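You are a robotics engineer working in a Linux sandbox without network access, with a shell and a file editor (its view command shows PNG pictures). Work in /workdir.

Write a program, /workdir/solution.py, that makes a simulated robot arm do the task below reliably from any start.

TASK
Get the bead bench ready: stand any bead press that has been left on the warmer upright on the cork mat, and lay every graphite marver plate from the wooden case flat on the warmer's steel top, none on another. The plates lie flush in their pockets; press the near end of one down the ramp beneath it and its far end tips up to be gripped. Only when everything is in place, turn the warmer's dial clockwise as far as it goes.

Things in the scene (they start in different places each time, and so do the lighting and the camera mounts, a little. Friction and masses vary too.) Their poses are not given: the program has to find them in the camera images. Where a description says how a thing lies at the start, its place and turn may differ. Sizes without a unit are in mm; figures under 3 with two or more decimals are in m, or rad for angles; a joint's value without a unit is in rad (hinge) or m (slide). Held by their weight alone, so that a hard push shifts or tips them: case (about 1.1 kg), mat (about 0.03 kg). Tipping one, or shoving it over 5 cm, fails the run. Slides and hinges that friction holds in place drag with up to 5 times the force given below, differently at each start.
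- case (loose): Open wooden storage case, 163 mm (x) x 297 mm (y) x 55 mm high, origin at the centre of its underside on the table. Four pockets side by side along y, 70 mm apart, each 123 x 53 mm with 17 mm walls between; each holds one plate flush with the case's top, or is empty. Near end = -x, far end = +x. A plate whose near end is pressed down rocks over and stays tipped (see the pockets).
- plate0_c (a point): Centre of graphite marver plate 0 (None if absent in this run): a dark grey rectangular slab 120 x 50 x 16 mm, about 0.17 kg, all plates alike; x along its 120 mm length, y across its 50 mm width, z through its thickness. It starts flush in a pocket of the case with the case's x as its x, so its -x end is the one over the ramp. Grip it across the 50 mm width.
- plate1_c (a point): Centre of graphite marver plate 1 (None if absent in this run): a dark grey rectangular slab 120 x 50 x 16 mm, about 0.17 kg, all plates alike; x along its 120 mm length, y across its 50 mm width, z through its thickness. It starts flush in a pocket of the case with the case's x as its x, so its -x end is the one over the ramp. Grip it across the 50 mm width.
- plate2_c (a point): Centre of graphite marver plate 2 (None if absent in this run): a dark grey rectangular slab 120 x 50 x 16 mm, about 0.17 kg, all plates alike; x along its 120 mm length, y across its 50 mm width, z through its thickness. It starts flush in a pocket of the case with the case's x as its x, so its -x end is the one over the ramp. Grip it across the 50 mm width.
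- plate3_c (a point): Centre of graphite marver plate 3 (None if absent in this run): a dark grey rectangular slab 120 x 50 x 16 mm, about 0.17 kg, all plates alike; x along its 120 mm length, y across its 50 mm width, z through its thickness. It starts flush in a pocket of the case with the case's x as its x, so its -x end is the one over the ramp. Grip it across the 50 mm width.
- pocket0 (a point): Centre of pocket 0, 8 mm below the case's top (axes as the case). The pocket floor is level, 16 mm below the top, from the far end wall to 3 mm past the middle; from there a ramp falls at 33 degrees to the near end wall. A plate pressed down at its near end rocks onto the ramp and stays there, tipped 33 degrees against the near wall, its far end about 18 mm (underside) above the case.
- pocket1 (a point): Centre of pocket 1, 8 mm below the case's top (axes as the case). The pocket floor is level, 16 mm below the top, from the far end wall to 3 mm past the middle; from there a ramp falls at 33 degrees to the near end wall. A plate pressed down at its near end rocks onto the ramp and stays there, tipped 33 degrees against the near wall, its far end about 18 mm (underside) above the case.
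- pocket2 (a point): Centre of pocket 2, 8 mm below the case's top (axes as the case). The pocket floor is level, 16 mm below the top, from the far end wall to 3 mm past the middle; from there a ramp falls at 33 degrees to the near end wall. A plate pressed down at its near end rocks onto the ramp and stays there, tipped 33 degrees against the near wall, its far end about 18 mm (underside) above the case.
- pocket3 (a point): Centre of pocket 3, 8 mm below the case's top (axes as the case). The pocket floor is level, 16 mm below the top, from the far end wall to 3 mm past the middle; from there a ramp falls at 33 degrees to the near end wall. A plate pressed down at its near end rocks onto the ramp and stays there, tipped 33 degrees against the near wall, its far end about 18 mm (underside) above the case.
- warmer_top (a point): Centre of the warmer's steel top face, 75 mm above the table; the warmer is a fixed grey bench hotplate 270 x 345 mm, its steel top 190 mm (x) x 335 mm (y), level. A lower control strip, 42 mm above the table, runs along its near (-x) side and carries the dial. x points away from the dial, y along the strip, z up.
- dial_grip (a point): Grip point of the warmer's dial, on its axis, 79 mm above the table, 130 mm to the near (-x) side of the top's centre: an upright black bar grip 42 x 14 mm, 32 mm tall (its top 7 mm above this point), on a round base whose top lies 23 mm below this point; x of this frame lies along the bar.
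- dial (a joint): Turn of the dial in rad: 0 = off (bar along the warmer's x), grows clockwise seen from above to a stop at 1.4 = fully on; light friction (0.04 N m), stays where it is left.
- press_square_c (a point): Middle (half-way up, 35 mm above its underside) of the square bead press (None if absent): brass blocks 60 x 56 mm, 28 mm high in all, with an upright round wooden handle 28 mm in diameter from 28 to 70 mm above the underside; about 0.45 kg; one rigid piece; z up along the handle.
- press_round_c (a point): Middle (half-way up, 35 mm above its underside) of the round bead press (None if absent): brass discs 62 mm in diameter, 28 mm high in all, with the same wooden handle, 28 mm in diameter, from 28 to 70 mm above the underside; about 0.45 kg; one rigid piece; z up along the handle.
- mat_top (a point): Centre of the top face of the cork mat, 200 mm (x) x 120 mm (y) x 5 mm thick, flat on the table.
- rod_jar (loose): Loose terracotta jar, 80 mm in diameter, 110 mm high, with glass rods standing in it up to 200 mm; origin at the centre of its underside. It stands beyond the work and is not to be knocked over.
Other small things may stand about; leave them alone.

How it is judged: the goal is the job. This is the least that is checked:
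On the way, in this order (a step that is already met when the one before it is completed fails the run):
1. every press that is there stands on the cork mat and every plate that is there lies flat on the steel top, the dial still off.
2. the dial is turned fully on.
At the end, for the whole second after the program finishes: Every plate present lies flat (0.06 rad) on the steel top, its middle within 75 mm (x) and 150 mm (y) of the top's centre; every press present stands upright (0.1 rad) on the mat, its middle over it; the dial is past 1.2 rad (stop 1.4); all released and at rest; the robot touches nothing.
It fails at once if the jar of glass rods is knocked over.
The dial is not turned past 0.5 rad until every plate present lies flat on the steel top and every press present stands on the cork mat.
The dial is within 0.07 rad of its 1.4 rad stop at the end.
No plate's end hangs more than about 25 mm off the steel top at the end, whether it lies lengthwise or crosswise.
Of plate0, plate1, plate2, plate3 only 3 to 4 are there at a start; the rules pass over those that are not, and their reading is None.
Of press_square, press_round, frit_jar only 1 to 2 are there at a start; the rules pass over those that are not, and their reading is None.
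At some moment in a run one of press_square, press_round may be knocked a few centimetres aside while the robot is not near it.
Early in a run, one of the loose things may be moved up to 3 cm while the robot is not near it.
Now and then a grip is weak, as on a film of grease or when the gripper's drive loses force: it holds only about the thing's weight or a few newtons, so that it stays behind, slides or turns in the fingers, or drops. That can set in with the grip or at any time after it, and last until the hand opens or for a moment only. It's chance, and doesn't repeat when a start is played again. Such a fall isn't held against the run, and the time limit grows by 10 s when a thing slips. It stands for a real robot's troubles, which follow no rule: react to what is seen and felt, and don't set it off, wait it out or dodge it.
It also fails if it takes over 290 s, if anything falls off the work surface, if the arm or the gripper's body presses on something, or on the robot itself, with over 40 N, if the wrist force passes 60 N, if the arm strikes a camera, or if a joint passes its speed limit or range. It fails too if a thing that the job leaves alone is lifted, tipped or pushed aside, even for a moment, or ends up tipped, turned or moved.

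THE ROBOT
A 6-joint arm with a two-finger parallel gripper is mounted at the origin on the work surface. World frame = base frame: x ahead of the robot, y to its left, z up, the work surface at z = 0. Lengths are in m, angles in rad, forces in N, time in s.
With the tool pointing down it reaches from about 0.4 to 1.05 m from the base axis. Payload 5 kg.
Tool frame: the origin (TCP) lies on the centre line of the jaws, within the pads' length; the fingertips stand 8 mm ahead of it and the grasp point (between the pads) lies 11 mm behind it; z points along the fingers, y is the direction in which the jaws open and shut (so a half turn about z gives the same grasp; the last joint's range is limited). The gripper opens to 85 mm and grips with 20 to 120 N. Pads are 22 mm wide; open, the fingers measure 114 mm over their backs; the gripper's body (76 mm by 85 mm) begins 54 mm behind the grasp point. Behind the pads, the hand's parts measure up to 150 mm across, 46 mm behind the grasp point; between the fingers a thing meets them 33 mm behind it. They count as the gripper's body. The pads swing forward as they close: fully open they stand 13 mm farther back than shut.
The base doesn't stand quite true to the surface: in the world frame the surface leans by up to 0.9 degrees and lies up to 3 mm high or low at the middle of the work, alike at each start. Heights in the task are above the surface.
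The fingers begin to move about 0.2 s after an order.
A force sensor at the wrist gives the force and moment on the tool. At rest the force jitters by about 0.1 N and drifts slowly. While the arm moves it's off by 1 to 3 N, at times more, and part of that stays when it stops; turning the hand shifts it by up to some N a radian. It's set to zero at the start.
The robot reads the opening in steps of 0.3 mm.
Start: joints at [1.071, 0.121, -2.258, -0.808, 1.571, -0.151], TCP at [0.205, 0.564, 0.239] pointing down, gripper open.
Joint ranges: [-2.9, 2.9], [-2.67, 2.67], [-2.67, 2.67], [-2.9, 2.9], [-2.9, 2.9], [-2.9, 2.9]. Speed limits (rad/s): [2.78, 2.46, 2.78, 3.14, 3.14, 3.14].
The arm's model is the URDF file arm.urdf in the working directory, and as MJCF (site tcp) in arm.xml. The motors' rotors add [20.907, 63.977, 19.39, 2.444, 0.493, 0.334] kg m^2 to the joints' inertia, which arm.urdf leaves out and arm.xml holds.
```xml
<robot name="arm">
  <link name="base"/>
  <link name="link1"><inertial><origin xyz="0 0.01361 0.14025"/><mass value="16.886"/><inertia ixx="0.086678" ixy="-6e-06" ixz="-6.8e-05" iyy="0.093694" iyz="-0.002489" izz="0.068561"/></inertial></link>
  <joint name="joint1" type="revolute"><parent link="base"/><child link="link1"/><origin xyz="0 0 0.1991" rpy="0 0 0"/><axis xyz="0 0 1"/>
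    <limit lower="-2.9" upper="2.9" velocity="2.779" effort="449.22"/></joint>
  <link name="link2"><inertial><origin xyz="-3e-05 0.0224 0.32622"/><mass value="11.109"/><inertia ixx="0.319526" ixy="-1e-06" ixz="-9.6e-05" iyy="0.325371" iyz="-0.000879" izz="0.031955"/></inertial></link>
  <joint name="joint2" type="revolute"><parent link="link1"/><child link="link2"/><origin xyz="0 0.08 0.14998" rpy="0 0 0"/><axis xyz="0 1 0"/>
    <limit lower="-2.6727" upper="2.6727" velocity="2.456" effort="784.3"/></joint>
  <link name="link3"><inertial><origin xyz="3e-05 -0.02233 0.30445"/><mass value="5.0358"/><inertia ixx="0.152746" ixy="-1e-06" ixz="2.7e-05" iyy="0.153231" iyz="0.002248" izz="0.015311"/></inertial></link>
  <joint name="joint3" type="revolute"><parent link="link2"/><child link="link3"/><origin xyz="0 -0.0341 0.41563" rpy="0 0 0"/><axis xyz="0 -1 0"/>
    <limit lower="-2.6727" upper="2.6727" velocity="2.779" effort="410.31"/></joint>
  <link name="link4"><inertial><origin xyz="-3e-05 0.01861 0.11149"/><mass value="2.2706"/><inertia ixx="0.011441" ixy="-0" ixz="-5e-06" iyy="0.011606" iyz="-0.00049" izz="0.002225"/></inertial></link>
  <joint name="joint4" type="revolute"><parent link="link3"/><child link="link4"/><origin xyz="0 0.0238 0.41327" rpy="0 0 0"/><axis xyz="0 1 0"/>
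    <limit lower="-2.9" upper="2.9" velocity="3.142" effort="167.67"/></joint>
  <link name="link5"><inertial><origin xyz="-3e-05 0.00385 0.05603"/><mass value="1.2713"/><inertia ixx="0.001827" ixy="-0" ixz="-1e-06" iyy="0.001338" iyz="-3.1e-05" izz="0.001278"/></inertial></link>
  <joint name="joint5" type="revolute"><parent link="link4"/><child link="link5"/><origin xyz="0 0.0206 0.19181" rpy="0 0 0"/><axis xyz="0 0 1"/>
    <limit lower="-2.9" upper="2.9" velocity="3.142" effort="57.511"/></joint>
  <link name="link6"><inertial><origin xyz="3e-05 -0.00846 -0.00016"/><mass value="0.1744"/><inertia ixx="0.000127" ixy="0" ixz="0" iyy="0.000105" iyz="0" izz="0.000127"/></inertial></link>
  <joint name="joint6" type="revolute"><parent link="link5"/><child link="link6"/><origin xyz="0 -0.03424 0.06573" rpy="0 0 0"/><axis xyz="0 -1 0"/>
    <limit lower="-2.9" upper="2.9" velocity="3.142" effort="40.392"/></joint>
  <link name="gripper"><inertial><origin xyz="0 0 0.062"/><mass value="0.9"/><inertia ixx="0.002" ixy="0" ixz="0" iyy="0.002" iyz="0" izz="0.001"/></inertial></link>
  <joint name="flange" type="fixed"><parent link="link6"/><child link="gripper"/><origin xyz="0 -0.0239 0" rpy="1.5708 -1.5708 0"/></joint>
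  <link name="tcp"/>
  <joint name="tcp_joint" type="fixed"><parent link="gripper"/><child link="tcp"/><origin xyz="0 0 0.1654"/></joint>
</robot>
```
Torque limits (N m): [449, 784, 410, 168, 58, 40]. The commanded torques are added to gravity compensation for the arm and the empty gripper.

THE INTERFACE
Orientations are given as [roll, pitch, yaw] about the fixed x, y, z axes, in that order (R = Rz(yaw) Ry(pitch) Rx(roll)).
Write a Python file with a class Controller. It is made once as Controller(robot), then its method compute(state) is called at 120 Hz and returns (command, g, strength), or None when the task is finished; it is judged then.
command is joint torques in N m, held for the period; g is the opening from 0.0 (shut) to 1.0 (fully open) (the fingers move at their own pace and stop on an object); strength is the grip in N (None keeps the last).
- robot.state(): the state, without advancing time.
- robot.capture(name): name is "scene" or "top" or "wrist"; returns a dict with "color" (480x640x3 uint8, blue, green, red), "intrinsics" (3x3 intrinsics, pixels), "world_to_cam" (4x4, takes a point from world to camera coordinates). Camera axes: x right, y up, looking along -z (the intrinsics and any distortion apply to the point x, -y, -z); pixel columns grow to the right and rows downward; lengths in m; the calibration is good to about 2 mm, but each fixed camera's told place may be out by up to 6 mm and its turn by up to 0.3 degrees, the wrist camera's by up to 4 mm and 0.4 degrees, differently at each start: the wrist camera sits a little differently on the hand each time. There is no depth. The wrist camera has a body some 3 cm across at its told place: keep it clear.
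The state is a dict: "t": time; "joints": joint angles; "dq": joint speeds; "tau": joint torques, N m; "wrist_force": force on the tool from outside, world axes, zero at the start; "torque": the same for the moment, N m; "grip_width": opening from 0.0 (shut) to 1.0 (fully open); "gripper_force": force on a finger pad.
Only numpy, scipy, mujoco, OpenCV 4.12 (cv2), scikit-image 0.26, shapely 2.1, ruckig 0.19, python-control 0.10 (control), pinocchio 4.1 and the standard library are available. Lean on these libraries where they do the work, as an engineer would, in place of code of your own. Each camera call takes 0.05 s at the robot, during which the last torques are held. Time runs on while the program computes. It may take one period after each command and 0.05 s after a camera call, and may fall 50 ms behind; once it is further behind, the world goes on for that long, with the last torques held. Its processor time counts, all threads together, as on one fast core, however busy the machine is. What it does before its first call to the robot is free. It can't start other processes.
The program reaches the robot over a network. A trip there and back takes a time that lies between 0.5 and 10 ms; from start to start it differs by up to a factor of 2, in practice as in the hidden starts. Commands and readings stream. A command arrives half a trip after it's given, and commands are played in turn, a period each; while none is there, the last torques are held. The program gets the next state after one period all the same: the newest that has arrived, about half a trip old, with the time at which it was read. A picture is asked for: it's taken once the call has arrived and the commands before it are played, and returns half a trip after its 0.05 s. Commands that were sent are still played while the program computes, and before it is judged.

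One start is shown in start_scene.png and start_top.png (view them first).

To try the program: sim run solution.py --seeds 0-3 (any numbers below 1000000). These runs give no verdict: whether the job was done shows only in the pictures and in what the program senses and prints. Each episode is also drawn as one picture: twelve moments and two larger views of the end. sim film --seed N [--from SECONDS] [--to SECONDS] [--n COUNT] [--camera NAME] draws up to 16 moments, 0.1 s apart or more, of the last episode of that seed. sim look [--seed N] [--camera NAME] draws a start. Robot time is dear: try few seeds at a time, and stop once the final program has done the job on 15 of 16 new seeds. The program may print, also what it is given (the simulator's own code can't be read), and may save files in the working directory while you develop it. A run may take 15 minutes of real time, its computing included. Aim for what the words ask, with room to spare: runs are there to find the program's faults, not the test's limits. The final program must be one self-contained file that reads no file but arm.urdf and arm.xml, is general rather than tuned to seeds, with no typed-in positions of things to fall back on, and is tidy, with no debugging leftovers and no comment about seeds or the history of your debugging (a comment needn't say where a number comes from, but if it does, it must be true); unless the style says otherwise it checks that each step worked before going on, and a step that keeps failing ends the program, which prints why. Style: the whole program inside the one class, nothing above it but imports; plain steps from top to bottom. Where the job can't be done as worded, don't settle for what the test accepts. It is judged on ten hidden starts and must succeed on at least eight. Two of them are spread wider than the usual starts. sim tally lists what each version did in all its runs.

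View /workdir/start_scene.png

View /workdir/start_top.png

```bash
cd /workdir; ls -la; cat arm.xml; sim --help; nproc; python -V
```

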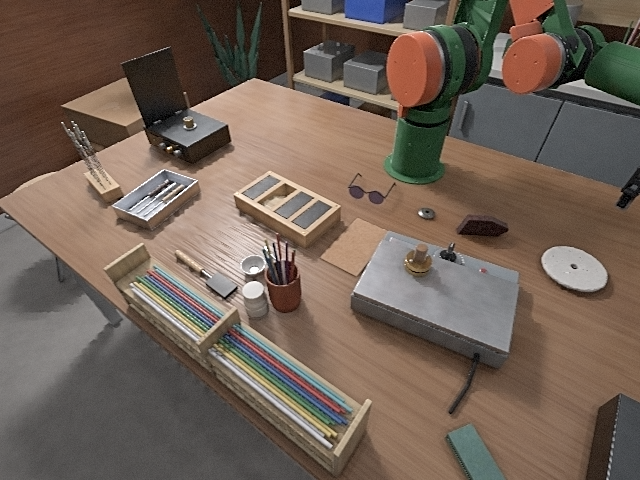

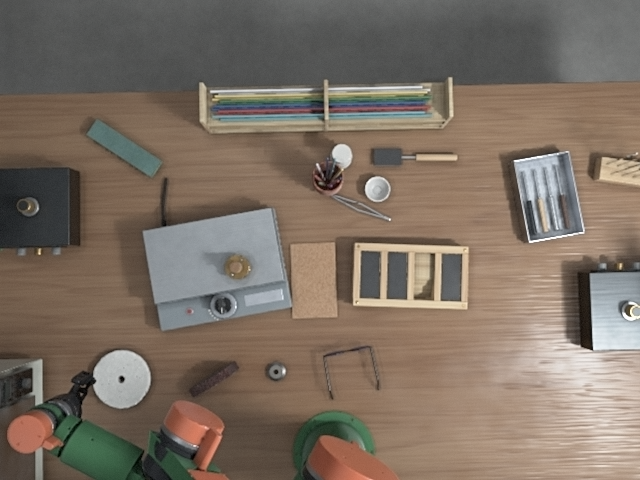

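```text
total 904
drwxr-xr-x  3 agent agent   4096 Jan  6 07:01 .
drwxr-xr-x 23 root  root    4096 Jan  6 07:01 ..
-rw-r--r--  1 agent agent   3063 Jan  1  1970 arm.urdf
-rw-r--r--  1 agent agent   2095 Jan  1  1970 arm.xml
drwxr-xr-x  2 agent agent   4096 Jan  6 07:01 pics
-rw-r--r--  1 agent agent 512409 Jan  1  1970 start_scene.png
-rw-r--r--  1 agent agent 388171 Jan  1  1970 start_top.png
<mujoco model="arm">
  <compiler angle="radian" eulerseq="XYZ"/>
  <worldbody>
    <body name="link1" pos="0 0 0.1991" euler="0 0 0">
      <joint name="joint1" axis="0 0 1" range="-2.9 2.9" armature="20.9"/>
      <inertial pos="0 0.01361 0.14025" mass="16.886" fullinertia="0.086678 0.093694 0.068561 -6e-06 -6.8e-05 -0.002489"/>
      <body name="link2" pos="0 0.08 0.14998" euler="0 0 0">
        <joint name="joint2" axis="0 1 0" range="-2.6727 2.6727" armature="64"/>
        <inertial pos="-3e-05 0.0224 0.32622" mass="11.109" fullinertia="0.319526 0.325371 0.031955 -1e-06 -9.6e-05 -0.000879"/>
        <body name="link3" pos="0 -0.0341 0.41563" euler="0 0 0">
          <joint name="joint3" axis="0 -1 0" range="-2.6727 2.6727" armature="19.4"/>
          <inertial pos="3e-05 -0.02233 0.30445" mass="5.0358" fullinertia="0.152746 0.153231 0.015311 -1e-06 2.7e-05 0.002248"/>
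          <body name="link4" pos="0 0.0238 0.41327" euler="0 0 0">
            <joint name="joint4" axis="0 1 0" range="-2.9 2.9" armature="2.44"/>
            <inertial pos="-3e-05 0.01861 0.11149" mass="2.2706" fullinertia="0.011441 0.011606 0.002225 -0 -5e-06 -0.00049"/>
            <body name="link5" pos="0 0.0206 0.19181" euler="0 0 0">
              <joint name="joint5" axis="0 0 1" range="-2.9 2.9" armature="0.493"/>
              <inertial pos="-3e-05 0.00385 0.05603" mass="1.2713" fullinertia="0.001827 0.001338 0.001278 -0 -1e-06 -3.1e-05"/>
              <body name="link6" pos="0 -0.03424 0.06573" euler="0 0 0">
                <joint name="joint6" axis="0 -1 0" range="-2.9 2.9" armature="0.334"/>
                <inertial pos="3e-05 -0.00846 -0.00016" mass="0.1744" fullinertia="0.000127 0.000105 0.000127 0 0 0"/>
                <body name="gripper" pos="0 -0.0239 0" euler="1.5708 -1.5708 0">
                  <inertial pos="0 0 0.062" mass="0.9" diaginertia="0.002 0.002 0.001"/>
                  <site name="tcp" pos="0 0 0.1654"/>
                </body>
              </body>
            </body>
          </body>
        </body>
      </body>
    </body>
  </worldbody>
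</mujoco>usage: sim [-h] {run,look,film,tally} ...

positional arguments:
  {run,look,film,tally}

options:
  -h, --help            show this help message and exit
4
Python 3.13.15
```

```bash
cd /workdir; for c in run look film tally; do sim $c --help; done; for s in 0 1 2 3 4 5; do sim look --seed $s --camera top; done; sim look --seed 0 --camera wrist; ls pics
```

```text
usage: sim run [-h] [--seeds SEEDS] [--film] program

positional arguments:
  program

options:
  -h, --help     show this help message and exit
  --seeds SEEDS
  --film
usage: sim look [-h] [--seed SEED] [--camera CAMERA]

options:
  -h, --help       show this help message and exit
  --seed SEED
  --camera CAMERA
usage: sim film [-h] [--seed SEED] [--from START] [--to STOP] [--n N]
                [--camera CAMERA]

options:
  -h, --help       show this help message and exit
  --seed SEED
  --from START
  --to STOP
  --n N
  --camera CAMERA
usage: sim tally [-h] [program]

positional arguments:
  program

options:
  -h, --help  show this help message and exit
picture: /workdir/pics/look_1.png
picture: /workdir/pics/look_2.png
picture: /workdir/pics/look_3.png
picture: /workdir/pics/look_4.png
picture: /workdir/pics/look_5.png
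picture: /workdir/pics/look_6.png
picture: /workdir/pics/look_7.png
look_1.png
look_2.png
look_3.png
look_4.png
look_5.png
look_6.png
look_7.png
```

```bash
cd /workdir; python -c "
import cv2,numpy as np
I=[cv2.imread(f'pics/look_{i}.png') for i in range(1,8)]
print([i.shape for i in I])
cv2.imwrite('m.png',np.vstack([np.hstack(I[0:2]),np.hstack(I[2:4]),np.hstack(I[4:6])]))"
```

View /workdir/m.png

View /workdir/pics/look_7.png

```text
[(480, 640, 3), (480, 640, 3), (480, 640, 3), (480, 640, 3), (480, 640, 3), (480, 640, 3), (480, 640, 3)]
```

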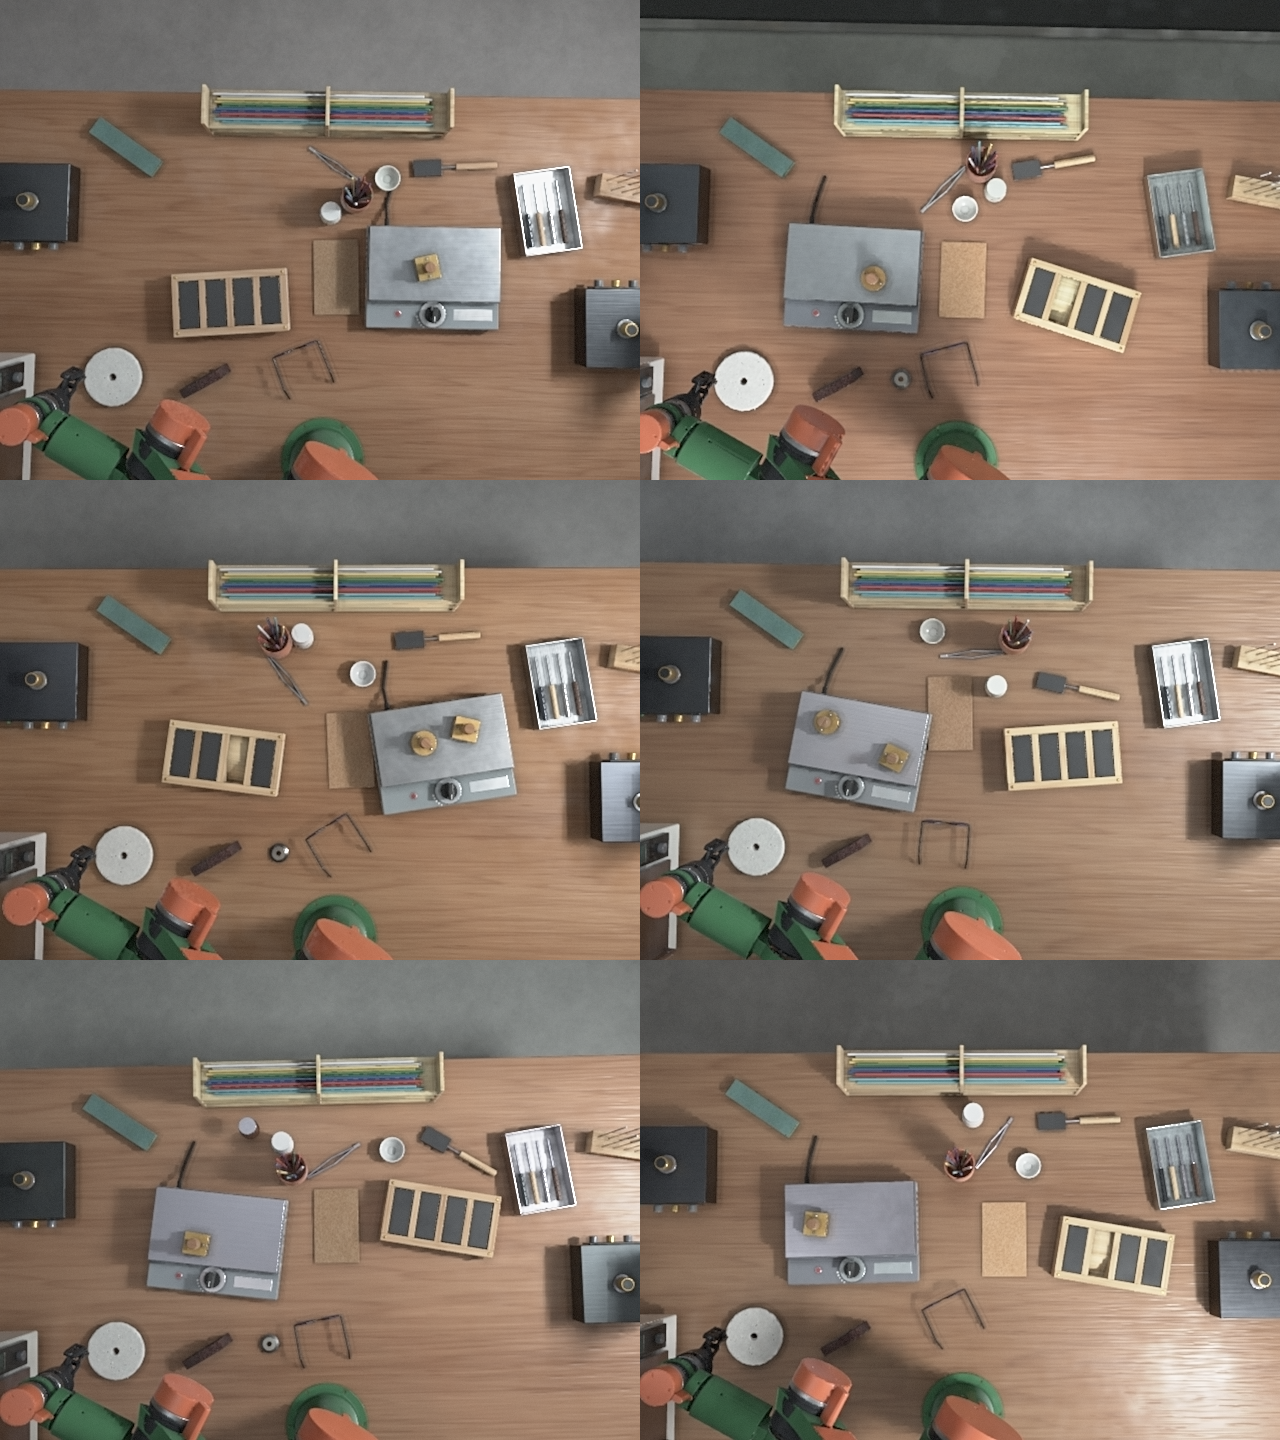

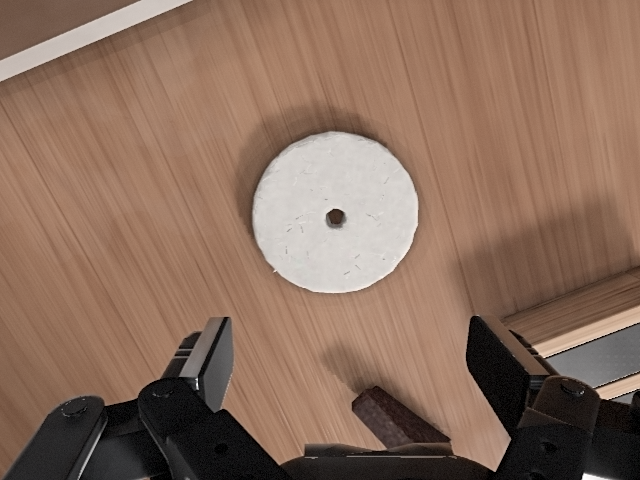

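```bash
cd /workdir; mkdir -p dev data; cat > dev/probe.py <<'E'
import numpy as np, pickle, time, os
class Controller:
    def __init__(s, robot):
        s.r=robot
        st=robot.state(); print(st)
        d={n:robot.capture(n) for n in ("top","scene","wrist")}
        d['st']=st
        np.set_printoptions(precision=4,suppress=True)
        for n in ("top","scene","wrist"):
            print(n,d[n].keys(),d[n]['intrinsics'],np.linalg.inv(d[n]['world_to_cam']),sep='\n')
        print(os.getcwd())
        pickle.dump(d,open('data/probe_%d.pkl'%(time.time()*1000),'wb'))
    def compute(s,state):
        print(state['t'])
        return None
E
time sim run dev/probe.py --seeds 0; ls data pics
```

```text
seed 0: ran (1.47 s)
  peaks (forces smoothed over 0.04 s; joint_speed as a share of its limit): {'wrist_N': 0.02, 'joint_speed': 0.0}
  printed:
    {'t': 0.0, 'joints': array([ 1.0708843 ,  0.12126073, -2.2586382 , -0.80799382,  1.57080045,
           -0.15114933]), 'dq': array([ 1.09013534e-03, -6.30328361e-04, -2.20149474e-03, -9.11584012e-04,
           -1.81396591e-03, -7.15049911e-05]), 'tau': array([-2.95053713e-01, -4.03680541e+01,  3.18177383e+01, -8.36340755e+00,
           -6.08884652e-03,  2.42131526e-03]), 'wrist_force': array([0., 0., 0.]), 'torque': array([-8.89585333e-05, -1.25167498e-03,  7.57151215e-04]), 'gripper_force': 0.0, 'grip_width': 1.000327868852459}
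    top
    dict_keys(['color', 'intrinsics', 'world_to_cam'])
    [[631.233    0.     325.8845]
     [  0.     631.233  235.9268]
     [  0.       0.       1.    ]]
    [[ 0.0111  0.9987 -0.0506  0.5006]
     [-0.9999  0.0112  0.0015  0.0009]
     [ 0.0021  0.0506  0.9987  1.6947]
     [ 0.      0.      0.      1.    ]]
    scene
    dict_keys(['color', 'intrinsics', 'world_to_cam'])
    [[359.896    0.     320.1249]
     [  0.     359.896  240.586 ]
     [  0.       0.       1.    ]]
    [[-0.5656 -0.599   0.5669  1.0981]
     [ 0.8246 -0.4182  0.3809  0.3466]
     [ 0.0089  0.6829  0.7305  0.7602]
     [ 0.      0.      0.      1.    ]]
    wrist
    dict_keys(['color', 'intrinsics', 'world_to_cam'])
    [[397.5262   0.     314.2143]
     [  0.     397.5262 240.3858]
     [  0.       0.       1.    ]]
    [[ 0.9401  0.3265  0.0986  0.2197]
     [-0.341   0.8996  0.2728  0.6373]
     [ 0.0004 -0.2901  0.957   0.3734]
     [ 0.      0.      0.      1.    ]]
    /workdir
    0.1667
1 run
data:
probe_1799218931249.pkl

pics:
look_1.png
look_2.png
look_3.png
look_4.png
look_5.png
look_6.png
look_7.png

real	0m2.692s
user	0m0.022s
sys	0m0.004s
```

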